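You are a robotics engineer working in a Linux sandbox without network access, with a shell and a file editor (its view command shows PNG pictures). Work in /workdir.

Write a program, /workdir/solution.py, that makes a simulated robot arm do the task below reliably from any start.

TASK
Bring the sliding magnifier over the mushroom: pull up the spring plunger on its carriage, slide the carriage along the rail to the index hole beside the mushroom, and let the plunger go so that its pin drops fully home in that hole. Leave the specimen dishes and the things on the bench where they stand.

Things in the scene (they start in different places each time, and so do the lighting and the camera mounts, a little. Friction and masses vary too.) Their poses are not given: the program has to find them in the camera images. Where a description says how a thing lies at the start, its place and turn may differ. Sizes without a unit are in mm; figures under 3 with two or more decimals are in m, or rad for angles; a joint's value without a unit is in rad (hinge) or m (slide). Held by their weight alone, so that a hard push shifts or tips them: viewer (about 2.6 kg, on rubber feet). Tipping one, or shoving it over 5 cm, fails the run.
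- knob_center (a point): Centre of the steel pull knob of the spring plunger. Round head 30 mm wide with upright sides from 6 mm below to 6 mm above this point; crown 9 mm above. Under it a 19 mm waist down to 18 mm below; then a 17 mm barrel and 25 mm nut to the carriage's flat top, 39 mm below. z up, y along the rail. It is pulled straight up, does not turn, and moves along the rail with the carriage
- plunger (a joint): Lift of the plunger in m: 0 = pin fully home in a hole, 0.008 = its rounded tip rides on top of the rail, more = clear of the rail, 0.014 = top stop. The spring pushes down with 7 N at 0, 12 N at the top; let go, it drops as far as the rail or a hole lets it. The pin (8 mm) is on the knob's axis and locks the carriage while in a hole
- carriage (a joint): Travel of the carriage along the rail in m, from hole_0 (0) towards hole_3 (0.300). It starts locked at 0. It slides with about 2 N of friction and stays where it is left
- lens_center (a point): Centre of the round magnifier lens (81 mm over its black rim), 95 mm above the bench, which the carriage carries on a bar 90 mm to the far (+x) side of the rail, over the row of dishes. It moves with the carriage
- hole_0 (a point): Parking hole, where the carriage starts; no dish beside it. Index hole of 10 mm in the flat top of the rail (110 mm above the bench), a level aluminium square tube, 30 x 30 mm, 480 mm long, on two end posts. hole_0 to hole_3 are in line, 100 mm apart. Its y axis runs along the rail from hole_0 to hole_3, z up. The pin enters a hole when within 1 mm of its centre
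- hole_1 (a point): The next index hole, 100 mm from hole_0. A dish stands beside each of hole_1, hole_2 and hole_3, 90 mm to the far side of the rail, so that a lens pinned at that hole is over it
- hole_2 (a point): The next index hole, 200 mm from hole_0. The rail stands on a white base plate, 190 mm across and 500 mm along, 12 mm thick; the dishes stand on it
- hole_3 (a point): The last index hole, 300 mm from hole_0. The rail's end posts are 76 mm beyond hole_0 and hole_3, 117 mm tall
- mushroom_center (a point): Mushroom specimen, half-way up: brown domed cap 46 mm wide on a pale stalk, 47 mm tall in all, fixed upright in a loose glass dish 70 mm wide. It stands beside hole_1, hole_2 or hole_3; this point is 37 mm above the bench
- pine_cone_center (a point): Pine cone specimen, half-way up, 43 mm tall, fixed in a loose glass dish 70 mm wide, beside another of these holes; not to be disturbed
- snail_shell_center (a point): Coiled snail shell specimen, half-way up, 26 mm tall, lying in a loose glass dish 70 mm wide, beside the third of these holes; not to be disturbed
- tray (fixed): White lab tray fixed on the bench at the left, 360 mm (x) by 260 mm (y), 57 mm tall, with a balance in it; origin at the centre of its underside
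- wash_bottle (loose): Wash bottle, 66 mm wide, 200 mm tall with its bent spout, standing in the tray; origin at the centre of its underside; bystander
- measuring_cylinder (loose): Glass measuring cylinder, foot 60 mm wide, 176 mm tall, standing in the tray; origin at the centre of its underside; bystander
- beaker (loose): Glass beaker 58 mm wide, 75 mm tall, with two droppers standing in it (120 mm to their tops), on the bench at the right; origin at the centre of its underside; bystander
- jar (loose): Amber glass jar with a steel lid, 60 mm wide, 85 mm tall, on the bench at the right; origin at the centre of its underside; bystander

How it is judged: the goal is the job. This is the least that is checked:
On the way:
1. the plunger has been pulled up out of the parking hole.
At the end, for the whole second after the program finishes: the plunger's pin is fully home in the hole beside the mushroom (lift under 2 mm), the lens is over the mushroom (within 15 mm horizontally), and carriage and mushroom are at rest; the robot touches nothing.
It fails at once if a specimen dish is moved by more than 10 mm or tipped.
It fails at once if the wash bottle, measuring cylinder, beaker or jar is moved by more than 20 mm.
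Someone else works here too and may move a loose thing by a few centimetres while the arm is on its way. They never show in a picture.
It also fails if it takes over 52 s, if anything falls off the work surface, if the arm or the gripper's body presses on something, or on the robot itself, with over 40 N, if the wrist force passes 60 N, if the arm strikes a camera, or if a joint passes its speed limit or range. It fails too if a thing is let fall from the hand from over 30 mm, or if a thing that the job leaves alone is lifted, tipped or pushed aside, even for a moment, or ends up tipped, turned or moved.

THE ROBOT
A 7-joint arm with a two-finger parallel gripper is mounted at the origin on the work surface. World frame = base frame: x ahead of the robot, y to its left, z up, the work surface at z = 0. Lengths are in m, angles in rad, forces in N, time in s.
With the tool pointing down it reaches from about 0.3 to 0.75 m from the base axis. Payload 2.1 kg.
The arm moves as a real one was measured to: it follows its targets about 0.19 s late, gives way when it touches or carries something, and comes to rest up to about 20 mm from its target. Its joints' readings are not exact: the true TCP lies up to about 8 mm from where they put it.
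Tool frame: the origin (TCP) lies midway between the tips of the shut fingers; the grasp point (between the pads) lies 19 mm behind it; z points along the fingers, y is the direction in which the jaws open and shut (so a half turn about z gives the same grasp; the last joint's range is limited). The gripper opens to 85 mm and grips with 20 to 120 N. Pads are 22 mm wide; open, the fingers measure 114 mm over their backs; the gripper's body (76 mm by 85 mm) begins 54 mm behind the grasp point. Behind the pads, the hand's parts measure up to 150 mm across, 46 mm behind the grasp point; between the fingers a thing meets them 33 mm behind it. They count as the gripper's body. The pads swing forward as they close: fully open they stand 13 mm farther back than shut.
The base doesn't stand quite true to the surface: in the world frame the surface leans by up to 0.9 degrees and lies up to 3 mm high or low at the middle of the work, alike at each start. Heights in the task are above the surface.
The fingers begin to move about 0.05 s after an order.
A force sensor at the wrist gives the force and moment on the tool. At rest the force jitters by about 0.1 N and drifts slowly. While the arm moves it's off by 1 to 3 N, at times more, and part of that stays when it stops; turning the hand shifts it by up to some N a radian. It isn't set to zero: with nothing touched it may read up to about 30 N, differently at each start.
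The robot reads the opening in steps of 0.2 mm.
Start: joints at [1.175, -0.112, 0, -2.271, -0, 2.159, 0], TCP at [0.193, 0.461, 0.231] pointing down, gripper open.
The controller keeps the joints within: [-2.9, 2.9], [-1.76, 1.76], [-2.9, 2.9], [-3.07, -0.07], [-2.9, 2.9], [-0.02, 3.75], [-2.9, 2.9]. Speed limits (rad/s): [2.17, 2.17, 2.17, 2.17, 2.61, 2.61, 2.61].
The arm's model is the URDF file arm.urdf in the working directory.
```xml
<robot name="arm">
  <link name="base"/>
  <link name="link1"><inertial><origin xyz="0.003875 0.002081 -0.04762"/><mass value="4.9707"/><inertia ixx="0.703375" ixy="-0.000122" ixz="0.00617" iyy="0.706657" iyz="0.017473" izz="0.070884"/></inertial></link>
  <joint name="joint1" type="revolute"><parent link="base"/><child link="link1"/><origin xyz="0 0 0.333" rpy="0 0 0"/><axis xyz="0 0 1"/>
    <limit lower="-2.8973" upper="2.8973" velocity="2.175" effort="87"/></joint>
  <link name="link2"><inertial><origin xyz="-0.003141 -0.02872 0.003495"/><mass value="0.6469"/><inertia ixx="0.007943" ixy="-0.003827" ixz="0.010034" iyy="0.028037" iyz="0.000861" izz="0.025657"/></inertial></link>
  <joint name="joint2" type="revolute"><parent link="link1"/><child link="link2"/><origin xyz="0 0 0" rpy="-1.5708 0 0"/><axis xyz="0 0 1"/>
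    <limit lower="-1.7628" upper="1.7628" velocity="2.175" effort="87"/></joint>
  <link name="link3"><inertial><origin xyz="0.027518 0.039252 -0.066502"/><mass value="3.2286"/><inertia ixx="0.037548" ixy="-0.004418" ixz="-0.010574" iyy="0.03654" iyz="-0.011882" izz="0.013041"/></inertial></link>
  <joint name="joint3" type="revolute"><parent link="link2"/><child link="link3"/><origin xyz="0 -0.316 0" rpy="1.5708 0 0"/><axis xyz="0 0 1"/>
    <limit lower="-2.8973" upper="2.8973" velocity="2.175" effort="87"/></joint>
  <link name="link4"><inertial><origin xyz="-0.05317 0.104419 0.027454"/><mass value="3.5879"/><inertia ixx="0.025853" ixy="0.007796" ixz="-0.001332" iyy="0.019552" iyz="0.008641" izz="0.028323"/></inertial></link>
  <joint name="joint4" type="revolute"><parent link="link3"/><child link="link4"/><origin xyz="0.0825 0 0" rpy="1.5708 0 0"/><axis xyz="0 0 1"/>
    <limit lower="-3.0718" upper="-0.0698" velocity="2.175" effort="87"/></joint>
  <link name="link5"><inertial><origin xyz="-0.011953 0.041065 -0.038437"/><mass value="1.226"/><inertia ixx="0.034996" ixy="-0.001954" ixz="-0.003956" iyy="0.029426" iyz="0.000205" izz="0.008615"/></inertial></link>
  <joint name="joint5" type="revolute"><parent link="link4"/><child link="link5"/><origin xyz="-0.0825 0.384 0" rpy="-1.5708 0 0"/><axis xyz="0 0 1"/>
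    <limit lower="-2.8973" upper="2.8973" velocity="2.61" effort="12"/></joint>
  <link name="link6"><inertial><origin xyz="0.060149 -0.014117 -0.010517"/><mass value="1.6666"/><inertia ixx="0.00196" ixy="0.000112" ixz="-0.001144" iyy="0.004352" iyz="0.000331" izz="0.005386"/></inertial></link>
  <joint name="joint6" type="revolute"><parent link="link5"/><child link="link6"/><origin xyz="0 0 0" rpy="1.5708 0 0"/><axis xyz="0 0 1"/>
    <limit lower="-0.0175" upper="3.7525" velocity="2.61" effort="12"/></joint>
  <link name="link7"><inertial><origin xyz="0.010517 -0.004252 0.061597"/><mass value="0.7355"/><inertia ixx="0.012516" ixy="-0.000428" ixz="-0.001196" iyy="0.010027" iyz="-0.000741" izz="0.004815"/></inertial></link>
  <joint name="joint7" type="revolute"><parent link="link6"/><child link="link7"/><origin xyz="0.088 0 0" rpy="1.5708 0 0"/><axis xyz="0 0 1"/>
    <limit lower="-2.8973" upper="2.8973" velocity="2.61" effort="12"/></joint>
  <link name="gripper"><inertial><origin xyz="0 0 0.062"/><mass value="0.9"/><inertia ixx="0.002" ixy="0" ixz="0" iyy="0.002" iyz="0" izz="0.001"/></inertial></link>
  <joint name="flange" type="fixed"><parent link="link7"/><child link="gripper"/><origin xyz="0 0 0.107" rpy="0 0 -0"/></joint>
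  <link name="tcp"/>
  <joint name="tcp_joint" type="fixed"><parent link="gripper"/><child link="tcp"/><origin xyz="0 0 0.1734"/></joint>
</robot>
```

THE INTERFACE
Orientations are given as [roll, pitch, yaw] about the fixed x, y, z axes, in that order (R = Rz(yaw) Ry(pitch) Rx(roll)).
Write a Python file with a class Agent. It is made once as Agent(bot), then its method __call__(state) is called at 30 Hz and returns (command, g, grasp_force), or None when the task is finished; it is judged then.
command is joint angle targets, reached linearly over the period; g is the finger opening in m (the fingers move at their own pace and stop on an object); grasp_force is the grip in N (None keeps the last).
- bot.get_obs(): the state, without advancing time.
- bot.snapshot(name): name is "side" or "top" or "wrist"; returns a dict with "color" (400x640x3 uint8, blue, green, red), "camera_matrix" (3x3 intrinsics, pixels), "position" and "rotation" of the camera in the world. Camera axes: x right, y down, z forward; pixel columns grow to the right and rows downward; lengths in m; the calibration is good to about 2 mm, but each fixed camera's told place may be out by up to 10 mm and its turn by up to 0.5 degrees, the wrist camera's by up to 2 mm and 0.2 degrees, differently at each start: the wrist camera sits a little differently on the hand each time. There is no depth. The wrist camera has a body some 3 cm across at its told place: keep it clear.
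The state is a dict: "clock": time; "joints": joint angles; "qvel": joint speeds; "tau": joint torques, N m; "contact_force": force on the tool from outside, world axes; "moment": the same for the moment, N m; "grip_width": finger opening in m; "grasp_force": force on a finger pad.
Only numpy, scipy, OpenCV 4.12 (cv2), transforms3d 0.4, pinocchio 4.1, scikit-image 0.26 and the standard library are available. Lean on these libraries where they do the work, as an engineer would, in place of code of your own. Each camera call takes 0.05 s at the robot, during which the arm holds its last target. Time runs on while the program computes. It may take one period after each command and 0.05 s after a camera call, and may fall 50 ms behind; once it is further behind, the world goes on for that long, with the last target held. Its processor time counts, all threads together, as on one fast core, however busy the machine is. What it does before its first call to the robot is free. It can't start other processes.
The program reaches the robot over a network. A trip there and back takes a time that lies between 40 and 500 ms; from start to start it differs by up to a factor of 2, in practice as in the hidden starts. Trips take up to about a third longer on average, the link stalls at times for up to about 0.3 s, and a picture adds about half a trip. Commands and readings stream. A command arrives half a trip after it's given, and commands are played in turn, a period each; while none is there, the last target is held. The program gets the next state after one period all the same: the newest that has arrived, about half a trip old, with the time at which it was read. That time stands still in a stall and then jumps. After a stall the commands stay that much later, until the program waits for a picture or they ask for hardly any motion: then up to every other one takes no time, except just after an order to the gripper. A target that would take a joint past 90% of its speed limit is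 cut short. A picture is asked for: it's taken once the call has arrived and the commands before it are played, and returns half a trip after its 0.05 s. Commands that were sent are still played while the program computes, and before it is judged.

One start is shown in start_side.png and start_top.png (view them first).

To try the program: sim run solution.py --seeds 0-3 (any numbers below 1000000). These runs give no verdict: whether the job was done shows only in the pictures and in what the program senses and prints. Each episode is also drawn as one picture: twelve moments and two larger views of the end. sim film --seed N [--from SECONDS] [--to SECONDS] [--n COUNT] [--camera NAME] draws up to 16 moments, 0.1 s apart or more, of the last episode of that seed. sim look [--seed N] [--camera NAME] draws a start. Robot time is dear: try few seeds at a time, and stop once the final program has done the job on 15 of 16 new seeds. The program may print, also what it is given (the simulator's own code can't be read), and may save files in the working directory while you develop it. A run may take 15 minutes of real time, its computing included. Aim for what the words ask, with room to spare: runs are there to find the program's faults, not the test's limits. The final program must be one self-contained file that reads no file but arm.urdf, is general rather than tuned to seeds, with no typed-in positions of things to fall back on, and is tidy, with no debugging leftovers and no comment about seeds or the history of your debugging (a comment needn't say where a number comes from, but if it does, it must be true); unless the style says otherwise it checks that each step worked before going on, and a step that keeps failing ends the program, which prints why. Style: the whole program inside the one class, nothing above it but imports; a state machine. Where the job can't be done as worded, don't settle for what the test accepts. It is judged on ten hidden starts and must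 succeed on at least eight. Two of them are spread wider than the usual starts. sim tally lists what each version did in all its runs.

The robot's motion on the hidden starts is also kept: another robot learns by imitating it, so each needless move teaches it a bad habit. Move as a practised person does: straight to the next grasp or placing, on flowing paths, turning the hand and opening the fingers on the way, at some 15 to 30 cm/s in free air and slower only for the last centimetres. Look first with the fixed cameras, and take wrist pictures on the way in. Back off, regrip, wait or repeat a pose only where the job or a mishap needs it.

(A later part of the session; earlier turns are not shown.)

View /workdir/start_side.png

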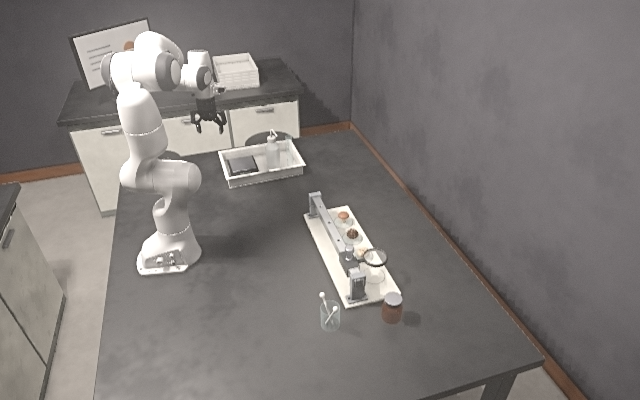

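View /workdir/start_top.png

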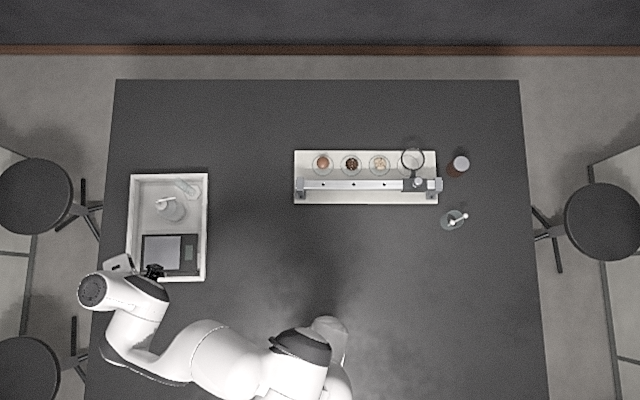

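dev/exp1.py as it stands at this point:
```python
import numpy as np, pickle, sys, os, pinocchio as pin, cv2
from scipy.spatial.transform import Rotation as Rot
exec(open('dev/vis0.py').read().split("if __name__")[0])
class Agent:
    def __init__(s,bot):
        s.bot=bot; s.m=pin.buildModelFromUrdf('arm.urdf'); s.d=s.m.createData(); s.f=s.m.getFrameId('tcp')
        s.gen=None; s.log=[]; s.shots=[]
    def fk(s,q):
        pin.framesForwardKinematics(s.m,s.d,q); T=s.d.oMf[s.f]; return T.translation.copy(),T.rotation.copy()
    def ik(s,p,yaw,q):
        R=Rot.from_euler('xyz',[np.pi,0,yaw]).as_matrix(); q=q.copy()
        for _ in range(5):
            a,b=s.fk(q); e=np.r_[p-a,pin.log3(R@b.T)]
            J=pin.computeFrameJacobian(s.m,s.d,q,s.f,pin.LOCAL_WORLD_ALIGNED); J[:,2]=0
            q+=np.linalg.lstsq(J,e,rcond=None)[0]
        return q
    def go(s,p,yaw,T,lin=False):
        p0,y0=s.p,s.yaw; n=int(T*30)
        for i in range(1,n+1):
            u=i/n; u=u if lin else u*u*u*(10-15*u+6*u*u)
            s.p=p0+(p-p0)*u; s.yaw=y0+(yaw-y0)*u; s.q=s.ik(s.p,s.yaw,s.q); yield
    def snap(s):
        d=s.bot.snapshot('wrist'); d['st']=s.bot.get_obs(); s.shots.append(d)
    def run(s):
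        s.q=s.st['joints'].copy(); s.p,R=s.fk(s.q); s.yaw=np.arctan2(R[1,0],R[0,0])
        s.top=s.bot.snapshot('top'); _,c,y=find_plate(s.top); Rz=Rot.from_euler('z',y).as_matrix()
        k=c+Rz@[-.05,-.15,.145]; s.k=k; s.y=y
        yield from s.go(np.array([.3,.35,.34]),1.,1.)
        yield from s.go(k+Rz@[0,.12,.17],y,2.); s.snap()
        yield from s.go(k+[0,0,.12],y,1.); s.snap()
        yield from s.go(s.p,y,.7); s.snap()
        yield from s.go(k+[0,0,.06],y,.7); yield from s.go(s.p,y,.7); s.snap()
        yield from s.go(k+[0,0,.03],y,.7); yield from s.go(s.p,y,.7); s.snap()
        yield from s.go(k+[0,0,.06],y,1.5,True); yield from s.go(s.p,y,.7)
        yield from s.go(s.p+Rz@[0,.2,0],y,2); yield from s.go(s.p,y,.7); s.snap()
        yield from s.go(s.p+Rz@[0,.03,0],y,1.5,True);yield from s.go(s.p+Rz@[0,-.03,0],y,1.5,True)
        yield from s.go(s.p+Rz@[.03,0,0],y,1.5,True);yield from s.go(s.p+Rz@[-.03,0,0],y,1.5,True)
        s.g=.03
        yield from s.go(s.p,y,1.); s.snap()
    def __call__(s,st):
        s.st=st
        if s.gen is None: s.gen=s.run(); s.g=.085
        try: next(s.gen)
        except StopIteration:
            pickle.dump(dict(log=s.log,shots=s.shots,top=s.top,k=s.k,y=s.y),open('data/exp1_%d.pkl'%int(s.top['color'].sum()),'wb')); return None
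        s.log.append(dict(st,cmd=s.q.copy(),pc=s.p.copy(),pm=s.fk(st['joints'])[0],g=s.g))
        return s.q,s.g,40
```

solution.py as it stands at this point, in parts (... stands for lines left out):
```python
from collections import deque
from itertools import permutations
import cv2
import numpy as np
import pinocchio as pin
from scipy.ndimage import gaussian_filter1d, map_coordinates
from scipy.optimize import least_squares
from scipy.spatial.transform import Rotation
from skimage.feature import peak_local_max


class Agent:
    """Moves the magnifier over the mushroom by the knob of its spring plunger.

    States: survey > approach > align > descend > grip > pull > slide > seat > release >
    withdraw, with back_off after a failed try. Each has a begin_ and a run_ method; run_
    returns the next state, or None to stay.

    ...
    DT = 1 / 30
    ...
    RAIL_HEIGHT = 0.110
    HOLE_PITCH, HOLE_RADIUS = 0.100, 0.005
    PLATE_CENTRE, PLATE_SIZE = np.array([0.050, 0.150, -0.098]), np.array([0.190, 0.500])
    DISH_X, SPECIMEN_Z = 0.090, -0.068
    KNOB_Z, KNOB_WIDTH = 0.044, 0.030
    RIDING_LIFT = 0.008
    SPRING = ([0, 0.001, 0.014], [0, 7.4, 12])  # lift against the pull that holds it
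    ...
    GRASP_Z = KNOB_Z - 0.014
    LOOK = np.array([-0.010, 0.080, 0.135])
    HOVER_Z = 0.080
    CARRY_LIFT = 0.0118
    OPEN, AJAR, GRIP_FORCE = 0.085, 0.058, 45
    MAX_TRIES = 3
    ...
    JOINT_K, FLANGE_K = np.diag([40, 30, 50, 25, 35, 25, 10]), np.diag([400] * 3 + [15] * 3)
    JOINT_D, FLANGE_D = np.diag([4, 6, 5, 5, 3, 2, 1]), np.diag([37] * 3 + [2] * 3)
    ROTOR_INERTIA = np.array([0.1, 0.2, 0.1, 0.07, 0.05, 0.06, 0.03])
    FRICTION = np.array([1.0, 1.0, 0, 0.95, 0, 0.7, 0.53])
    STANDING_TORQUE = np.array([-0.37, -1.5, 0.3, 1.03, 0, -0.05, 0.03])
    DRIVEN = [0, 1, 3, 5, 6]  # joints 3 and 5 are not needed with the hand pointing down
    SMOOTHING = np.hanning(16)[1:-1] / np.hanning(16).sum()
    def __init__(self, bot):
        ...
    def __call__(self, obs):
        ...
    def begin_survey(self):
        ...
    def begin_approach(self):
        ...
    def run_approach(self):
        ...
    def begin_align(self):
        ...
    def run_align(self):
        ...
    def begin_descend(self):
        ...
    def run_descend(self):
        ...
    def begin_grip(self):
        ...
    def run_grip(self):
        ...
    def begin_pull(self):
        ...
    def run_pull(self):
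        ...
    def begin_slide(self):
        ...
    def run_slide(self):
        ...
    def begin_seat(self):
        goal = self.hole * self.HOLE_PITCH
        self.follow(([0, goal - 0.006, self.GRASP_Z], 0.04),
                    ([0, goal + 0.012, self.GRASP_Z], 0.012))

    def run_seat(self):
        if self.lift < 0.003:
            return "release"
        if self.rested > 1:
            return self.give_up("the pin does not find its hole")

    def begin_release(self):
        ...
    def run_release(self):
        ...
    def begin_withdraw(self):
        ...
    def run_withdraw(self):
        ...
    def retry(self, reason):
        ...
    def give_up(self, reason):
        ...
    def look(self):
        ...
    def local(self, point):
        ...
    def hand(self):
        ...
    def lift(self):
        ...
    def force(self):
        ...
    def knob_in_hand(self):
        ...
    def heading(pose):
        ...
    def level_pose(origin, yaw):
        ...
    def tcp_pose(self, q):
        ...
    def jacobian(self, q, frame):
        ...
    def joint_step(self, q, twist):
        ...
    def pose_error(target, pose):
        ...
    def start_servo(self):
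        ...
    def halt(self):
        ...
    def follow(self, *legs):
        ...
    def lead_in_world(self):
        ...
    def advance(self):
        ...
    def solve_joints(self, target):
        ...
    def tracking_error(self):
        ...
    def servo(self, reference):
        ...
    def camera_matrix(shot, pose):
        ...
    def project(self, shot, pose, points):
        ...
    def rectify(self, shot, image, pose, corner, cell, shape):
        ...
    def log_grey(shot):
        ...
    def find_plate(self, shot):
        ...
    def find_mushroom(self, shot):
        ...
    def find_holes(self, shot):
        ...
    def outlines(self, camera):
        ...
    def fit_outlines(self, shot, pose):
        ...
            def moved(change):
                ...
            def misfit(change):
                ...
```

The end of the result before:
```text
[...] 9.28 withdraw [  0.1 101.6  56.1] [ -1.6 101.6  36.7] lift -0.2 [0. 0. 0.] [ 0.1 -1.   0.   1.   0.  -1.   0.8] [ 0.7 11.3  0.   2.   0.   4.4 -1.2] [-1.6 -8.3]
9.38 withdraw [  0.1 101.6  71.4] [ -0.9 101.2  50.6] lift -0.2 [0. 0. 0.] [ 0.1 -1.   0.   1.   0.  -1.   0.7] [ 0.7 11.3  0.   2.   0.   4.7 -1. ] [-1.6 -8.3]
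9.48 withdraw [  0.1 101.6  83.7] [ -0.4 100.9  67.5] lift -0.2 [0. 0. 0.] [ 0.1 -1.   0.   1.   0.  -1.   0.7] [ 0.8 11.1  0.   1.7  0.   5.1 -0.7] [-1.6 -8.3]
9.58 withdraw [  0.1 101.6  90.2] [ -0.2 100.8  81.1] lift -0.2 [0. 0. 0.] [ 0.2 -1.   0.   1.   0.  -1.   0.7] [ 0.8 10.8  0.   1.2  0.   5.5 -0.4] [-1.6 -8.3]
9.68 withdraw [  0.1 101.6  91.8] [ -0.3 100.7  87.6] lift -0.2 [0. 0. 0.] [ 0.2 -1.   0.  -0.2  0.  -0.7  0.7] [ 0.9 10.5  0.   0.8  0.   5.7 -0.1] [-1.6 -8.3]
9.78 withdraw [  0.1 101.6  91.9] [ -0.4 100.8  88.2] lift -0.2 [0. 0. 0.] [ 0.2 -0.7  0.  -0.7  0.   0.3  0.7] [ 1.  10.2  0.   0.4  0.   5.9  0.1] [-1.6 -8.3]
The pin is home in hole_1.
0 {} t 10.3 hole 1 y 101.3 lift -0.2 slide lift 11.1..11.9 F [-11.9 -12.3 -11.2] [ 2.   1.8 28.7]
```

```bash
cd /workdir; python - <<'E'
s=open('solution.py').read()
s=s.replace("""        self.follow(([0, goal - 0.006, self.GRASP_Z], 0.04),
                    ([0, goal + 0.012, self.GRASP_Z], 0.012))""","""        self.follow(([0, goal - 0.006, self.GRASP_Z + 0.003], 0.04),
                    ([0, goal + 0.012, self.GRASP_Z + 0.003], 0.012))""")
s=s.replace("if self.lift < 0.003:","if self.lift < 0.0045:")
s=s.replace("""sideways
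""","""sideways
        if self.state == "seat":
            error[2] = 0
""")
open('solution.py','w').write(s)
E
cat > dev/mk.py <<'E'
import sys
s=open('solution.py').read().replace('class Agent:','class Base:')
s+='''

import pickle,time
class Rec:
    def __init__(s,bot): s.b=bot; s.shots=[]
    def get_obs(s): return s.b.get_obs()
    def snapshot(s,n):
        d=s.b.snapshot(n); s.shots.append(dict(d,name=n,st=s.b.get_obs())); return d
class Agent(Base):
    def __init__(s,bot):
        super().__init__(Rec(bot)); s.log=[]; s.fits=[]
    def fit_outlines(s,shot,pose):
        r=super().fit_outlines(shot,pose)
        s.fits.append((s.viewer.homogeneous.copy(),None if r is None else r.homogeneous.copy())); return r
    def __call__(s,o):
        r=super().__call__(o)
        if getattr(s,'viewer',None): s.log.append(dict(o,state=s.state,ref=s.local(s.reference[:3]),hand=s.hand,F=s.force,cmd=r and r[0],trim=s.trim.copy(),slip=s.slip.copy(),V=s.viewer.homogeneous.copy(),p=s.tcp.translation.copy()))
        if r is None:
            END
            fn='data/run_%d_%d.pkl'%(time.time(),int(s.bot.shots[0]['color'].sum())%1000)
            pickle.dump(dict(log=s.log,shots=s.bot.shots,fits=s.fits,hole=s.hole),open(fn,'wb')); print(fn)
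        return r
'''.replace('END',"s.bot.snapshot('wrist')")
if len(sys.argv)>1: s+=open(sys.argv[1]).read()
open('dev/logged.py','w').write(s)
E
cat > dev/show.py <<'E'
import pickle,glob,sys,numpy as np,pinocchio as pin
np.set_printoptions(precision=1,suppress=True,linewidth=220)
fn=sys.argv[1] if len(sys.argv)>1 and sys.argv[1]!='-' else sorted(glob.glob('data/run_*'))[-1]
d=pickle.load(open(fn,'rb'));st=int(sys.argv[2]) if len(sys.argv)>2 else 2
for a,b in d['fits']: print(a[:3,3]*1e3,None if b is None else (b[:3,3]*1e3,np.degrees(pin.rpy.matrixToRpy(b[:3,:3])).round(2).tolist()))
for i,l in enumerate(d['log']):
    if i%(st*4 if l['state']=='approach' else st)==0: print('%.2f %-8s'%(l['clock'],l['state']),l['ref']*1e3,l['hand']*1e3,'F',l['F'],'w %.1f %.0f'%(l['grip_width']*1e3,l['grasp_force']),l['trim'][[0,1,3,5,6]]*1e3,l['joints'][[2,4]]*1e3,'M',(l['moment']-d['log'][0]['moment'])*10)
E
python dev/mk.py; sim run dev/logged.py --seeds 0; python dev/show.py
```

```text
seed 0: ran (12.94 s)
  peaks (forces smoothed over 0.04 s; joint_speed as a share of its limit): {'wrist_N': 12.4, 'joint_speed': 0.38}
  printed:
    The mushroom stands beside hole_2.
    Stopped in state seat: the pin does not find its hole.
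    data/run_1799216379_80.pkl
seed 0 drawn, picture: /workdir/pics/film_4_0.png
1 run
[ 382.5 -203.5  110. ] (array([ 379.4, -214.6,  113.7]), [-0.12, -0.27, -29.66])
[ 379.4 -214.6  113.7] (array([ 377. , -214.4,  111.9]), [-0.29, -0.24, -29.58])
0.00 approach [-496.7  480.5  119.1] [-496.7  480.5  119.1] F [ -0.4   8.2 -12.2] w 85.5 0 [ 0.  -0.1 -0.1  0.2  0. ] [ 0. -0.] M [0. 0. 0.]
0.38 approach [-476.9  464.2  121. ] [-495.9  479.8  119.1] F [ -1.2   8.7 -12. ] w 85.0 0 [ 0.  -0.8 -1.1  1.4  0. ] [ 0. -0.] M [1.6 0.8 0.2]
0.65 approach [-421.2  418.4  126.2] [-469.8  458.7  121.8] F [ -2.4   9.8 -12.5] w 85.0 0 [ 0.  -1.5 -2.1  2.6  1.1] [-0.  0.] M [1.2 0.6 0.1]
0.92 approach [-363.7  371.1  131.7] [-412.7  412.5  126.9] F [  2.2   7.9 -12.8] w 85.0 0 [ 0.3 -1.9 -2.6  2.7  1.2] [0. 0.] M [-0.6 -0.2  0. ]
1.18 approach [-306.2  323.8  137.1] [-355.9  364.8  132.3] F [  4.    8.8 -12.1] w 85.0 0 [ 0.4 -1.8 -2.3  2.1  0.7] [-0.  0.] M [-1.  -0.4 -0.1]
1.45 approach [-248.7  276.4  141.2] [-298.9  317.3  138. ] F [  5.9   8.2 -12.4] w 85.0 0 [ 0.4 -1.  -1.6  1.5 -0. ] [-0.  0.] M [-1.6 -0.4 -0.1]
1.72 approach [-191.1  229.   140.3] [-241.9  270.1  141.8] F [  7.4   7.9 -11.7] w 85.0 0 [ 0.3  0.4 -0.7  0.9 -1. ] [0. 0.] M [-2.2 -0.4 -0.2]
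1.98 approach [-133.4  181.6  138.6] [-185.6  221.9  140.1] F [  9.7   6.3 -12.2] w 85.0 0 [ 0.3  2.   0.4  0.7 -2.6] [ 0. -0.] M [-2.6 -0.  -0.1]
2.25 approach [-75.8 134.1 136.9] [-127.6  175.   138.5] F [  9.6   4.4 -11.6] w 85.0 0 [ 0.6  3.7  1.6  0.9 -3.8] [-0. -0.] M [-2.8 -0.1 -0.2]
2.52 approach [-22.4  87.9 133.6] [-69.2 127.9 136.8] F [ 10.2   3.4 -12.7] w 85.0 0 [ 0.8  4.6  2.3  0.8 -4.6] [ 0. -0.] M [-3.2  0.1 -0.1]
2.78 align    [-16.7  88.7 127. ] [-19.9  93.4 128.7] F [ 11.6   2.2 -12.7] w 85.0 0 [ 0.8  4.7  2.4  0.8 -4.4] [ 0. -0.] M [-5.8 -0.5 -0.4]
2.84 align    [-11.9  78.2 123.2] [-14.8  86.7 126.4] F [ 13.    0.6 -12.6] w 85.0 0 [ 0.8  4.5  2.1  1.  -4.5] [-0.  0.] M [-5.8  0.1 -0.4]
2.92 align    [ -9.2  67.2 118.9] [-11.7  82.4 123.9] F [ 12.6   0.5 -12.4] w 85.0 0 [ 0.7  4.   1.6  1.3 -4.9] [0. 0.] M [-4.2 -0.1 -0.4]
2.98 align    [ -7.4  56.  114.3] [-10.4  79.6 122.5] F [ 12.    2.1 -12.3] w 85.0 0 [ 0.7  3.3  1.   1.7 -5.6] [-0. -0.] M [-2.8 -0.2 -0.4]
3.04 align    [ -5.8  45.3 109.5] [ -9.2  75.4 121.5] F [ 11.5   2.3 -11.7] w 85.0 0 [ 0.6  2.7  0.4  2.  -6.2] [0. 0.] M [-2.3 -0.8 -0.2]
3.12 align    [ -4.5  35.8 104.3] [ -7.8  65.8 118.6] F [ 11.6   3.3 -11.3] w 85.0 0 [ 0.6  2.3 -0.   2.2 -6.4] [ 0. -0.] M [-2.6 -0.2 -0.2]
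3.17 align    [-3.4 27.3 98.7] [ -7.   56.1 115. ] F [ 11.4   2.3 -11.9] w 85.0 0 [ 0.6  2.2 -0.2  2.4 -6.3] [ 0. -0.] M [-3.2  0.4 -0.1]
3.24 align    [-2.4 19.2 93.1] [ -6.   44.7 110. ] F [ 11.5   1.1 -11.9] w 85.0 0 [ 0.7  2.2 -0.3  2.6 -6. ] [-0. -0.] M [-4.1  0.8 -0.2]
3.32 align    [-1.5 11.8 87.6] [ -4.9  33.4 103.5] F [ 12.2   0.8 -11.9] w 85.0 0 [ 0.7  2.3 -0.3  2.7 -5.8] [-0. -0.] M [-4.1  0.6 -0.2]
3.38 align    [-0.8  6.  82.2] [-3.9 24.8 97.4] F [ 12.    0.8 -12.4] w 85.0 0 [ 0.8  2.4 -0.3  2.9 -5.5] [ 0. -0.] M [-3.8  0.4 -0.2]
3.45 descend  [ 1.9  3.2 78.9] [-0.8 17.9 93.1] F [0. 0. 0.] w 85.0 0 [ 0.8  2.5 -0.2  3.  -5.2] [-0.  0.] M [-3.8  0.6 -0.2]
3.66 descend  [ 2.   1.4 73.9] [ 1.3  2.  76.5] F [ 0.1 -0.4 -0.8] w 85.0 0 [ 0.8  2.5 -0.3  3.2 -4.9] [ 0. -0.] M [-4.5  0.8 -0.2]
3.73 descend  [ 1.7  0.8 68.8] [ 1.3  1.1 73. ] F [ 0.3 -0.2 -0.9] w 82.7 0 [ 0.8  2.4 -0.4  3.6 -4.6] [-0. -0.] M [-4.1  0.5 -0.3]
3.79 descend  [ 1.1  0.5 63.7] [ 1.5  1.1 71.5] F [ 0.5  0.4 -0.5] w 75.0 0 [ 0.8  2.3 -0.7  3.9 -4.3] [0. 0.] M [-3.7  0.4 -0.2]
3.87 descend  [ 0.5  0.2 58.6] [ 1.8  1.1 69.5] F [0.7 0.5 0.1] w 64.7 0 [ 0.8  2.1 -0.9  4.2 -4. ] [ 0. -0.] M [-3.8  0.2 -0.2]
3.93 descend  [ 0.2  0.1 53.6] [ 1.5  1.1 66.6] F [ 0.4  0.4 -0.1] w 58.2 0 [ 0.7  2.  -1.   4.3 -3.8] [0. 0.] M [-3.8  0.4 -0.2]
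4.00 descend  [ 0.   0.  48.9] [ 0.8  1.1 62.5] F [-0.1  0.5 -0. ] w 58.1 0 [ 0.6  2.  -1.   4.4 -3.6] [ 0. -0.] M [-3.6  0.5 -0.2]
4.06 descend  [ 0.   0.  44.2] [ 0.2  1.1 58.3] F [-0.1  0.5  0.4] w 58.1 0 [ 0.5  2.1 -0.9  4.4 -3.5] [0. 0.] M [-3.6  0.6 -0.2]
4.13 descend  [ 0.   0.  39.7] [-0.4  1.1 52.5] F [ 0.6 -0.   0.2] w 58.1 0 [ 0.4  2.1 -0.8  4.4 -3.3] [ 0. -0.] M [-3.6  0.7 -0.2]
4.20 descend  [ 0.   0.  35.7] [-0.5  1.1 47.4] F [ 0.8 -0.2  0. ] w 58.1 0 [ 0.3  2.2 -0.8  4.4 -3.2] [ 0. -0.] M [-3.5  0.6 -0.2]
4.27 descend  [ 0.   0.  32.7] [-0.5  1.1 42.5] F [0.8 0.1 0.2] w 58.1 0 [ 0.2  2.3 -0.7  4.4 -3.1] [0. 0.] M [-3.7  0.4 -0.2]
4.33 descend  [ 0.   0.  30.9] [-0.5  1.1 38.4] F [ 0.4  0.3 -0.1] w 58.1 0 [ 0.   2.3 -0.7  4.5 -3. ] [ 0. -0.] M [-3.6  0.5 -0.2]
4.40 descend  [ 0.   0.  30.2] [-0.4  1.1 34. ] F [-0.1  0.4 -0.6] w 58.1 0 [-0.1  2.4 -0.7  4.5 -2.9] [0.1 0. ] M [-3.7  0.5 -0.2]
4.47 grip     [ 0.  0. 30.] [-0.3  1.1 31.4] F [0. 0. 0.] w 58.1 0 [-0.3  2.4 -0.7  4.6 -2.8] [0. 0.] M [-3.7  0.4 -0.1]
4.53 grip     [ 0.  0. 30.] [-0.1  1.1 30.3] F [ 0.2  0.2 -0.1] w 58.1 0 [-0.4  2.3 -0.7  4.7 -2.7] [0. 0.] M [-3.6  0.5 -0.3]
4.60 grip     [ 0.  0. 30.] [ 0.1  1.1 30.1] F [0.4 0.2 0.4] w 56.7 0 [-0.5  2.3 -0.8  4.8 -2.6] [0. 0.] M [-3.6  0.5 -0.2]
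4.66 grip     [ 0.  0. 30.] [ 0.2  1.1 30.2] F [0.4 0.1 0.7] w 48.5 0 [-0.7  2.3 -0.8  4.8 -2.5] [0. 0.] M [-3.7  0.4 -0.3]
4.73 grip     [ 0.  0. 30.] [ 0.2  1.  30.2] F [ 0.4 -0.   0.7] w 37.3 0 [-0.8  2.2 -0.9  4.9 -2.4] [ 0. -0.] M [-3.7  0.3 -0.2]
4.80 pull     [ 0.  0. 30.] [ 0.  0. 30.] F [-0.6 -0.3  3.6] w 28.0 47 [-0.8  2.2 -0.9  4.9 -2.4] [0.4 0.6] M [-2.2 10.5  0.2]
4.86 pull     [ 0.   0.  30.1] [-0.1 -0.  30.2] F [-1.6  0.5  3.9] w 27.9 45 [-0.8  2.2 -0.9  4.9 -2.4] [0.4 0.6] M [ 1.3  1.1 -0.1]
4.93 pull     [ 0.   0.  30.6] [-0.1 -0.  30.2] F [-0.7  1.3  2.2] w 27.9 45 [-0.8  2.3 -0.8  4.8 -2.4] [0.4 0.6] M [1.6 1.2 0. ]
5.00 pull     [ 0.   0.  31.6] [-0.1 -0.  30.2] F [-0.9  1.3  2.2] w 27.9 45 [-0.8  2.3 -0.8  4.8 -2.4] [0.4 0.6] M [ 1.2  1.4 -0. ]
5.06 pull     [ 0.   0.  33.2] [-0.1 -0.  30.2] F [-0.8  1.2  1.9] w 27.9 45 [-0.8  2.3 -0.8  4.8 -2.4] [0.4 0.6] M [1.  0.9 0. ]
5.12 pull     [ 0.   0.  35.3] [ 0.  -0.  30.4] F [-0.3  1.2 -2.2] w 27.9 45 [-0.8  2.3 -0.8  4.7 -2.4] [0.4 0.6] M [-0.2 -1.7 -0.1]
5.20 pull     [ 0.   0.  37.5] [ 0.1 -0.  30.7] F [ 0.2  1.  -7.4] w 27.9 45 [-0.8  2.4 -0.7  4.6 -2.4] [0.4 0.6] M [-0.3 -1.7 -0.2]
5.26 pull     [ 0.   0.  39.4] [ 0.1 -0.  31.5] F [ 0.4  1.1 -8.4] w 27.9 45 [-0.8  2.4 -0.6  4.5 -2.4] [0.4 0.6] M [-0.9 -1.3 -0.1]
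5.33 pull     [ 0.   0.  40.7] [ 0.2 -0.  33.5] F [ 0.2  0.7 -8.9] w 27.9 45 [-0.8  2.5 -0.5  4.4 -2.4] [0.4 0.6] M [-2.2  0.6  0.1]
5.39 pull     [ 0.   0.  41.5] [ 0.2 -0.  35.5] F [-0.3  0.2 -9.2] w 27.9 45 [-0.8  2.5 -0.5  4.3 -2.4] [0.4 0.6] M [-3.6  1.7  0. ]
5.46 pull     [ 0.   0.  41.8] [ 0.2 -0.  37.6] F [-0.4 -0.6 -9.7] w 27.9 45 [-0.8  2.5 -0.5  4.3 -2.4] [0.4 0.6] M [-5.4  2.7  0. ]
5.53 pull     [ 0.   0.  41.8] [ 0.2 -0.  39.2] F [ -0.2  -1.5 -10. ] w 27.9 45 [-0.8  2.5 -0.4  4.2 -2.4] [0.4 0.6] M [-6.6  3.   0.1]
5.60 pull     [ 0.   0.  41.8] [ 0.2 -0.  39.9] F [ -0.1  -1.5 -10.3] w 27.9 45 [-0.8  2.6 -0.4  4.2 -2.4] [0.4 0.6] M [-7.   3.3 -0. ]
5.66 pull     [ 0.   0.  41.8] [ 0.2 -0.  39.9] F [ -0.2  -1.5 -10.6] w 27.9 45 [-0.8  2.6 -0.3  4.1 -2.4] [0.4 0.6] M [-6.9  3.4  0.1]
5.72 pull     [ 0.   0.  41.8] [ 0.2 -0.  39.9] F [ -0.2  -1.5 -10.6] w 27.9 45 [-0.8  2.5 -0.2  3.8 -2.4] [0.4 0.6] M [-6.9  3.4  0. ]
5.79 pull     [ 0.   0.  41.8] [ 0.2 -0.  39.9] F [ -0.1  -1.5 -10.5] w 27.9 45 [-0.8  2.4 -0.1  3.5 -2.4] [0.4 0.6] M [-6.9  3.3 -0. ]
5.86 pull     [ 0.   0.  41.8] [ 0.2 -0.  39.9] F [ -0.1  -1.5 -10.5] w 27.9 45 [-0.8  2.2  0.1  3.1 -2.4] [0.4 0.6] M [-7.   3.4 -0. ]
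5.93 pull     [ 0.   0.  41.8] [ 0.2 -0.  39.9] F [ -0.2  -1.4 -10.6] w 27.9 45 [-0.8  2.   0.2  2.8 -2.4] [0.4 0.6] M [-6.9  3.4  0.1]
6.00 pull     [ 0.   0.  41.8] [ 0.2 -0.  39.9] F [ -0.1  -1.4 -10.5] w 27.9 45 [-0.8  1.9  0.4  2.4 -2.4] [0.4 0.6] M [-6.9  3.3 -0. ]
6.06 pull     [ 0.   0.  41.8] [ 0.2 -0.  39.9] F [ -0.1  -1.5 -10.5] w 27.9 45 [-0.8  1.7  0.5  2.  -2.4] [0.4 0.6] M [-7.   3.3 -0. ]
6.12 pull     [ 0.   0.  41.8] [ 0.2 -0.  39.9] F [ -0.1  -1.5 -10.5] w 27.9 45 [-0.8  1.6  0.7  1.6 -2.4] [0.4 0.6] M [-7.   3.2  0.1]
6.20 pull     [ 0.   0.  41.8] [ 0.2 -0.  39.9] F [ -0.1  -1.5 -10.5] w 27.9 45 [-0.8  1.4  0.8  1.3 -2.4] [0.4 0.6] M [-7.1  3.2  0.1]
6.26 pull     [ 0.   0.  41.8] [ 0.2 -0.  39.9] F [ -0.1  -1.5 -10.5] w 27.9 45 [-0.8  1.2  1.   0.9 -2.4] [0.4 0.6] M [-7.1  3.1  0. ]
6.33 pull     [ 0.   0.  41.8] [ 0.2 -0.  39.9] F [ -0.   -1.6 -10.6] w 27.9 45 [-0.8  1.1  1.1  0.5 -2.4] [0.4 0.6] M [-7.1  2.9  0. ]
6.39 pull     [ 0.   0.  41.8] [ 0.2 -0.  39.9] F [  0.1  -1.6 -10.7] w 27.9 45 [-0.8  0.9  1.3  0.1 -2.4] [0.4 0.6] M [-7.2  2.8 -0. ]
6.46 pull     [ 0.   0.  41.8] [ 0.2 -0.  39.9] F [  0.1  -1.6 -10.9] w 27.9 45 [-0.8  0.7  1.4 -0.2 -2.4] [0.4 0.6] M [-7.2  2.8  0. ]
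6.53 pull     [ 0.   0.  41.8] [ 0.2 -0.  40. ] F [  0.1  -1.5 -10.8] w 27.9 45 [-0.8  0.6  1.5 -0.6 -2.4] [0.4 0.6] M [-7.4  2.8  0.1]
6.60 pull     [ 0.   0.  41.8] [ 0.2 -0.  40. ] F [  0.1  -1.6 -10.8] w 27.9 45 [-0.8  0.4  1.7 -0.9 -2.4] [0.4 0.6] M [-7.3  2.8 -0. ]
6.67 slide    [ 0.   0.1 41.8] [ 0.2 -0.  40. ] F [  0.1  -1.6 -10.8] w 27.9 45 [-0.8  0.2  1.8 -1.3 -2.4] [0.4 0.6] M [-7.4  2.9  0.1]
6.73 slide    [ 0.   0.4 41.8] [ 0.2 -0.  40.1] F [  0.1  -1.6 -10.8] w 27.9 45 [-0.8  0.1  1.9 -1.6 -2.4] [0.4 0.6] M [-7.4  3.  -0. ]
6.79 slide    [ 0.   1.5 41.8] [ 0.2 -0.  40.1] F [  0.1  -1.6 -10.8] w 27.9 45 [-0.8 -0.1  2.  -1.9 -2.4] [0.4 0.6] M [-7.4  2.9  0.1]
6.86 slide    [ 0.   3.7 41.8] [ 0.2 -0.  40.1] F [ -0.   -1.6 -10.9] w 27.9 45 [-0.8 -0.3  2.1 -2.2 -2.4] [0.4 0.6] M [-7.5  2.8  0. ]
6.92 slide    [ 0.   7.7 41.8] [ 0.2 -0.  40.2] F [ -0.   -1.8 -10.9] w 27.9 45 [-0.8 -0.4  2.3 -2.5 -2.4] [0.4 0.6] M [-8.5  3.3 -0. ]
7.00 slide    [ 0.  13.7 41.8] [ 0.2  0.6 40.2] F [ -0.   -2.4 -10.9] w 27.9 45 [-0.8 -0.6  2.4 -2.8 -2.4] [0.4 0.6] M [-9.8  4.  -0.2]
7.07 slide    [-0.  21.3 41.8] [ 0.2  2.8 40.3] F [  0.1  -3.1 -10.8] w 27.9 45 [-0.8 -0.7  2.5 -3.1 -2.4] [0.4 0.6] M [-10.6   4.4  -0.2]
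7.12 slide    [ 0.  30.  41.8] [ 0.2  6.3 40.4] F [ -0.   -3.5 -10.4] w 27.9 45 [-0.8 -0.9  2.6 -3.4 -2.4] [0.4 0.6] M [-11.2   4.6  -0.1]
7.20 slide    [ 0.  39.3 41.8] [ 0.3 13.2 40.7] F [ -0.   -3.4 -10.3] w 27.9 45 [-0.8 -1.   2.7 -3.7 -2.4] [0.4 0.6] M [-11.4   4.5  -0.1]
7.26 slide    [ 0.  48.6 41.8] [ 0.5 20.2 41.1] F [ -0.   -3.2 -11.2] w 27.9 45 [-0.8 -1.   2.8 -3.9 -2.4] [0.4 0.6] M [-11.4   4.   -0. ]
7.33 slide    [ 0.  57.9 41.8] [ 0.6 29.2 41.8] F [  0.4  -3.1 -11.4] w 27.9 45 [-0.8 -1.   2.9 -4.1 -2.4] [0.4 0.6] M [-11.2   3.3  -0.1]
7.39 slide    [ 0.  67.3 41.8] [ 0.7 38.8 42.5] F [  0.8  -2.7 -10.7] w 27.9 45 [-0.8 -0.8  3.1 -4.2 -2.4] [0.4 0.6] M [-11.1   2.8  -0.1]
7.46 slide    [ 0.  76.6 41.8] [ 0.9 48.2 43. ] F [  0.3  -2.4 -10.9] w 27.9 45 [-0.8 -0.5  3.3 -4.4 -2.4] [0.4 0.6] M [-11.    2.6  -0.2]
7.53 slide    [ 0.  85.9 41.8] [ 1.  58.8 43.2] F [  0.6  -2.4 -11.3] w 27.9 45 [-0.8 -0.2  3.5 -4.5 -2.4] [0.4 0.6] M [-11.    2.7  -0.1]
7.59 slide    [ 0.  95.3 41.8] [ 1.1 66.9 43.3] F [  0.7  -2.6 -11.4] w 27.9 45 [-0.8  0.2  3.7 -4.7 -2.4] [0.4 0.6] M [-10.7   3.   -0.1]
7.66 slide    [  0.  104.6  41.8] [ 1.3 76.2 43.3] F [  0.5  -3.1 -11.4] w 27.9 45 [-0.8  0.5  3.9 -4.9 -2.4] [0.4 0.6] M [-10.7   3.1  -0.1]
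7.73 slide    [  0.  113.9  41.8] [ 1.4 86.7 43.3] F [  0.2  -2.9 -10.8] w 27.9 45 [-0.8  0.9  4.1 -5.  -2.4] [0.4 0.6] M [-10.9   2.8  -0.1]
7.80 slide    [  0.  123.3  41.8] [ 1.5 96.  43.3] F [  0.4  -2.5 -10.7] w 27.9 45 [-0.8  1.2  4.3 -5.2 -2.4] [0.4 0.6] M [-10.9   2.6  -0. ]
7.87 slide    [  0.  132.6  41.8] [  1.6 105.3  43.4] F [  0.9  -2.5 -10.7] w 27.9 45 [-0.8  1.6  4.5 -5.3 -2.4] [0.4 0.6] M [-10.9   2.5  -0. ]
7.92 slide    [  0.  141.9  41.8] [  1.7 113.5  43.4] F [  0.6  -2.3 -10.2] w 27.9 45 [-0.9  1.9  4.7 -5.5 -2.4] [0.4 0.6] M [-11.    2.3  -0.2]
8.00 slide    [  0.  151.3  41.8] [  1.9 124.1  43.4] F [  0.4  -2.7 -10.6] w 27.9 45 [-0.9  2.2  4.9 -5.6 -2.4] [0.4 0.6] M [-10.9   2.1  -0. ]
8.07 slide    [  0.  160.5  41.8] [  2.  133.5  43.4] F [  0.6  -2.9 -11.1] w 27.9 45 [-0.9  2.5  5.1 -5.7 -2.4] [0.4 0.6] M [-10.9   2.1  -0.1]
8.13 slide    [  0.  169.2  41.8] [  2.1 142.8  43.3] F [  0.6  -2.8 -10.7] w 27.9 45 [-0.9  2.9  5.2 -5.8 -2.4] [0.4 0.6] M [-10.8   1.9  -0.2]
8.20 slide    [  0.  176.7  41.8] [  2.2 152.2  43.3] F [  0.5  -3.2 -10.7] w 27.9 45 [-0.9  3.2  5.4 -5.9 -2.4] [0.4 0.6] M [-10.8   1.7  -0.1]
8.27 seat     [  0.  182.7  41.8] [  2.3 161.5  43.3] F [  0.8  -2.7 -10.5] w 27.9 45 [-0.9  3.4  5.6 -6.1 -2.4] [0.4 0.6] M [-10.3   1.5  -0. ]
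8.32 seat     [  0.  187.   41.7] [  2.4 169.2  43.3] F [  1.6  -2.7 -10.6] w 27.9 45 [-0.9  3.5  5.8 -6.4 -2.4] [0.4 0.6] M [-9.7  0.9 -0. ]
8.40 seat     [  0.  189.7  41.1] [  2.5 177.7  43.3] F [  1.5  -2.8 -10.3] w 27.9 45 [-0.9  3.7  6.  -6.7 -2.4] [0.4 0.6] M [-8.9  0.7 -0. ]
8.47 seat     [  0.  191.5  40. ] [  2.6 183.5  43.3] F [  0.9  -2.1 -10.4] w 27.9 45 [-0.9  3.8  6.3 -7.1 -2.4] [0.4 0.6] M [-8.5  0.2 -0.1]
8.53 seat     [  0.  192.6  38.3] [  2.7 187.2  43.2] F [  0.8  -1.5 -10.6] w 27.9 45 [-0.9  4.   6.5 -7.4 -2.4] [0.4 0.6] M [-8.2  0.4 -0.1]
8.59 seat     [  0.  193.4  36.3] [  2.6 189.8  42.7] F [  1.4  -1.4 -10.6] w 27.9 45 [-0.9  4.1  6.7 -7.7 -2.4] [0.4 0.6] M [-9.1 -1.3 -0.2]
8.66 seat     [  0.  194.   34.6] [  2.6 191.3  41.7] F [  2.1  -2.  -10.4] w 27.9 45 [-0.9  4.2  6.9 -7.9 -2.4] [0.4 0.6] M [-9.5 -2.2 -0.1]
8.72 seat     [  0.  194.7  33.6] [  2.6 192.1  40.1] F [ 1.9 -2.  -9.2] w 27.9 45 [-0.9  4.2  6.9 -8.  -2.4] [0.4 0.6] M [-8.7 -0.4 -0.1]
8.79 seat     [  0.  195.5  33.1] [  2.8 192.3  39.5] F [-0.7 -3.6 -4.1] w 27.9 46 [-0.9  4.2  7.  -8.  -2.4] [0.4 0.6] M [-10.3  11.8   0.1]
8.86 seat     [  0.  196.3  33. ] [  2.8 192.3  39.5] F [-2.  -4.7 -2.4] w 27.9 46 [-0.9  4.2  7.  -8.1 -2.4] [0.4 0.6] M [-10.6  11.3   0.1]
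8.93 seat     [  0.  197.1  33. ] [  2.7 192.4  39.5] F [-1.9 -4.8 -2.2] w 27.9 46 [-0.9  4.3  7.  -8.1 -2.4] [0.4 0.6] M [-11.7  11.3   0.1]
8.99 seat     [ -0.  197.9  33. ] [  2.7 192.4  39.5] F [-1.6 -5.2 -2. ] w 27.9 46 [-0.9  4.3  7.1 -8.1 -2.4] [0.4 0.6] M [-13.1  11.1   0.2]
9.06 seat     [  0.  198.7  33. ] [  2.7 192.5  39.5] F [-1.4 -5.6 -2.1] w 27.9 46 [-0.9  4.3  7.1 -8.2 -2.4] [0.4 0.6] M [-14.4  11.1   0.3]
9.12 seat     [  0.  199.5  33. ] [  2.7 192.5  39.5] F [-1.2 -5.9 -2.2] w 27.9 46 [-0.9  4.3  7.1 -8.2 -2.4] [0.4 0.6] M [-15.7  11.    0.4]
9.20 seat     [  0.  200.3  33. ] [  2.7 192.5  39.5] F [-0.8 -6.2 -2.3] w 27.9 46 [-0.9  4.4  7.2 -8.3 -2.4] [0.4 0.6] M [-16.9  11.    0.6]
9.27 seat     [  0.  201.1  33. ] [  2.6 192.6  39.5] F [-0.5 -6.7 -2.4] w 27.9 46 [-0.9  4.4  7.2 -8.3 -2.4] [0.4 0.6] M [-18.1  10.9   0.6]
9.33 seat     [  0.  201.9  33. ] [  2.6 192.7  39.5] F [-0.2 -6.4 -2.8] w 27.9 46 [-0.9  4.4  7.2 -8.4 -2.4] [0.4 0.6] M [-14.8   7.6   0.5]
9.39 seat     [  0.  202.7  33. ] [  2.5 193.4  39.6] F [ 0.8 -5.3 -4.3] w 27.9 46 [-0.9  4.4  7.3 -8.5 -2.4] [0.4 0.6] M [-15.7   3.5   0.4]
9.45 seat     [ -0.  203.5  33. ] [  2.6 194.3  39.6] F [ 1.1 -5.4 -4.4] w 27.9 46 [-0.9  4.5  7.3 -8.5 -2.4] [0.4 0.6] M [-16.1   5.3   0.4]
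9.53 seat     [  0.  204.3  33. ] [  2.6 195.5  39.6] F [ 0.9 -5.2 -4.2] w 27.9 46 [-0.9  4.5  7.4 -8.6 -2.4] [0.4 0.6] M [-15.4   5.2   0.3]
9.59 seat     [  0.  205.1  33. ] [  2.6 196.6  39.6] F [ 1.2 -4.9 -4.5] w 27.9 46 [-0.9  4.5  7.5 -8.7 -2.4] [0.4 0.6] M [-13.    2.9   0.3]
9.66 seat     [  0.  205.9  33. ] [  2.5 198.   39.3] F [ 2.6 -2.9 -6.9] w 27.9 45 [-0.9  4.6  7.6 -8.8 -2.4] [0.4 0.6] M [-11.1  -5.3  -0.1]
9.73 seat     [  0.  206.7  33. ] [  2.5 200.3  38.7] F [ 3.  -2.1 -8.4] w 27.9 45 [-0.9  4.6  7.6 -8.9 -2.4] [0.4 0.6] M [-10.9  -5.5  -0.2]
9.80 seat     [  0.  207.5  33. ] [  2.6 202.1  37.6] F [ 3.1 -1.9 -8.6] w 27.9 45 [-0.9  4.6  7.5 -8.8 -2.4] [0.4 0.6] M [-10.3  -3.9  -0.2]
9.87 seat     [  0.  208.3  33. ] [  2.6 203.4  36.4] F [ 2.7 -2.  -8.5] w 27.9 45 [-0.9  4.5  7.4 -8.6 -2.4] [0.4 0.6] M [-10.2  -4.1  -0.2]
9.93 seat     [  0.  209.1  33. ] [  2.6 204.4  35.7] F [ 2.3 -2.3 -8.1] w 27.9 46 [-0.9  4.3  7.1 -8.3 -2.4] [0.4 0.6] M [-11.3  -1.6  -0. ]
10.00 seat     [  0.  209.9  33. ] [  2.7 204.7  35.4] F [ 1.6 -3.9 -6.9] w 27.9 46 [-0.9  4.2  6.9 -7.9 -2.4] [0.4 0.6] M [-13.6   2.3   0.1]
10.06 seat     [  0.  210.6  33. ] [  2.7 204.7  35.4] F [ 1.3 -4.4 -7. ] w 27.9 46 [-0.9  4.   6.6 -7.5 -2.4] [0.4 0.6] M [-13.8   2.2   0.2]
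10.13 seat     [  0.  211.3  33. ] [  2.7 204.7  35.4] F [ 1.4 -4.6 -7.1] w 27.9 46 [-0.9  3.8  6.3 -7.1 -2.4] [0.4 0.6] M [-14.6   2.5   0.4]
10.19 seat     [  0.  211.7  33. ] [  2.7 204.7  35.4] F [ 1.4 -4.8 -7. ] w 27.9 46 [-0.9  3.7  6.  -6.7 -2.4] [0.4 0.6] M [-15.4   2.6   0.4]
10.27 seat     [  0.  211.9  33. ] [  2.7 204.7  35.4] F [ 1.3 -5.1 -7. ] w 27.9 46 [-0.9  3.5  5.8 -6.3 -2.4] [0.4 0.6] M [-16.4   3.2   0.4]
10.33 seat     [  0. 212.  33.] [  2.7 204.8  35.4] F [ 1.4 -5.5 -7.2] w 27.9 46 [-0.9  3.3  5.5 -5.9 -2.4] [0.4 0.6] M [-16.9   3.4   0.5]
10.40 seat     [  0. 212.  33.] [  2.7 204.8  35.4] F [ 1.4 -5.6 -7.2] w 27.9 46 [-0.9  3.2  5.2 -5.6 -2.4] [0.4 0.6] M [-16.9   3.5   0.4]
10.47 seat     [  0. 212.  33.] [  2.7 204.8  35.4] F [ 1.5 -5.6 -7.1] w 27.9 46 [-0.9  3.   4.9 -5.2 -2.4] [0.4 0.6] M [-16.7   3.5   0.5]
10.53 seat     [  0. 212.  33.] [  2.7 204.8  35.4] F [ 1.5 -5.4 -7. ] w 27.9 46 [-0.9  2.9  4.7 -4.8 -2.4] [0.4 0.6] M [-16.7   3.4   0.4]
10.60 seat     [  0. 212.  33.] [  2.7 204.7  35.3] F [ 1.5 -5.2 -6.8] w 27.9 46 [-0.8  2.7  4.4 -4.4 -2.4] [0.3 0.6] M [-15.1   2.9   0.5]
10.66 seat     [  0. 212.  33.] [  2.7 204.7  35.3] F [ 1.5 -4.9 -6.6] w 27.9 46 [-0.8  2.5  4.1 -4.  -2.4] [0.3 0.6] M [-15.2   2.6   0.5]
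10.73 seat     [  0. 212.  33.] [  2.7 204.7  35.3] F [ 1.5 -4.9 -6.7] w 27.9 46 [-0.8  2.4  3.8 -3.6 -2.4] [0.3 0.6] M [-15.1   2.5   0.5]
10.80 seat     [  0. 212.  33.] [  2.7 204.7  35.3] F [ 1.4 -4.9 -6.8] w 27.9 46 [-0.8  2.2  3.6 -3.2 -2.4] [0.3 0.6] M [-15.2   2.4   0.4]
10.86 seat     [  0. 212.  33.] [  2.7 204.7  35.3] F [ 1.5 -4.9 -6.7] w 27.9 46 [-0.8  2.   3.3 -2.9 -2.4] [0.3 0.6] M [-15.1   2.4   0.5]
10.93 seat     [  0. 212.  33.] [  2.7 204.7  35.3] F [ 1.5 -4.9 -6.5] w 27.9 46 [-0.8  1.9  3.  -2.5 -2.4] [0.3 0.6] M [-15.2   2.9   0.4]
10.99 seat     [  0. 212.  33.] [  2.7 204.7  35.3] F [ 1.4 -5.  -6.5] w 27.9 46 [-0.8  1.7  2.7 -2.1 -2.4] [0.3 0.6] M [-15.1   3.    0.5]
11.07 seat     [  0. 212.  33.] [  2.7 204.7  35.3] F [ 1.2 -4.9 -6.4] w 27.9 46 [-0.8  1.5  2.5 -1.7 -2.4] [0.3 0.6] M [-15.1   3.2   0.4]
11.12 seat     [  0. 212.  33.] [  2.7 204.7  35.3] F [ 1.3 -4.9 -6.3] w 27.9 46 [-0.8  1.4  2.2 -1.3 -2.4] [0.3 0.6] M [-15.1   3.2   0.5]
11.20 seat     [  0. 212.  33.] [  2.7 204.7  35.3] F [ 1.2 -5.1 -6.2] w 27.9 46 [-0.8  1.2  1.9 -1.  -2.4] [0.3 0.6] M [-15.2   3.5   0.4]
11.27 seat     [  0. 212.  33.] [  2.7 204.7  35.3] F [ 1.2 -5.  -6.1] w 27.9 46 [-0.8  1.1  1.7 -0.6 -2.4] [0.3 0.6] M [-15.1   3.6   0.4]
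11.32 seat     [  0. 212.  33.] [  2.7 204.7  35.3] F [ 1.  -5.1 -6.1] w 27.9 46 [-0.8  0.9  1.4 -0.2 -2.4] [0.3 0.6] M [-15.1   3.8   0.5]
11.40 seat     [  0. 212.  33.] [  2.7 204.7  35.3] F [ 0.9 -5.2 -5.9] w 27.9 46 [-0.8  0.8  1.1  0.1 -2.4] [0.3 0.6] M [-15.2   4.    0.5]
11.47 seat     [  0. 212.  33.] [  2.7 204.7  35.3] F [ 1.  -5.2 -5.9] w 27.9 46 [-0.8  0.7  1.   0.3 -2.4] [0.3 0.6] M [-15.1   4.1   0.5]
```

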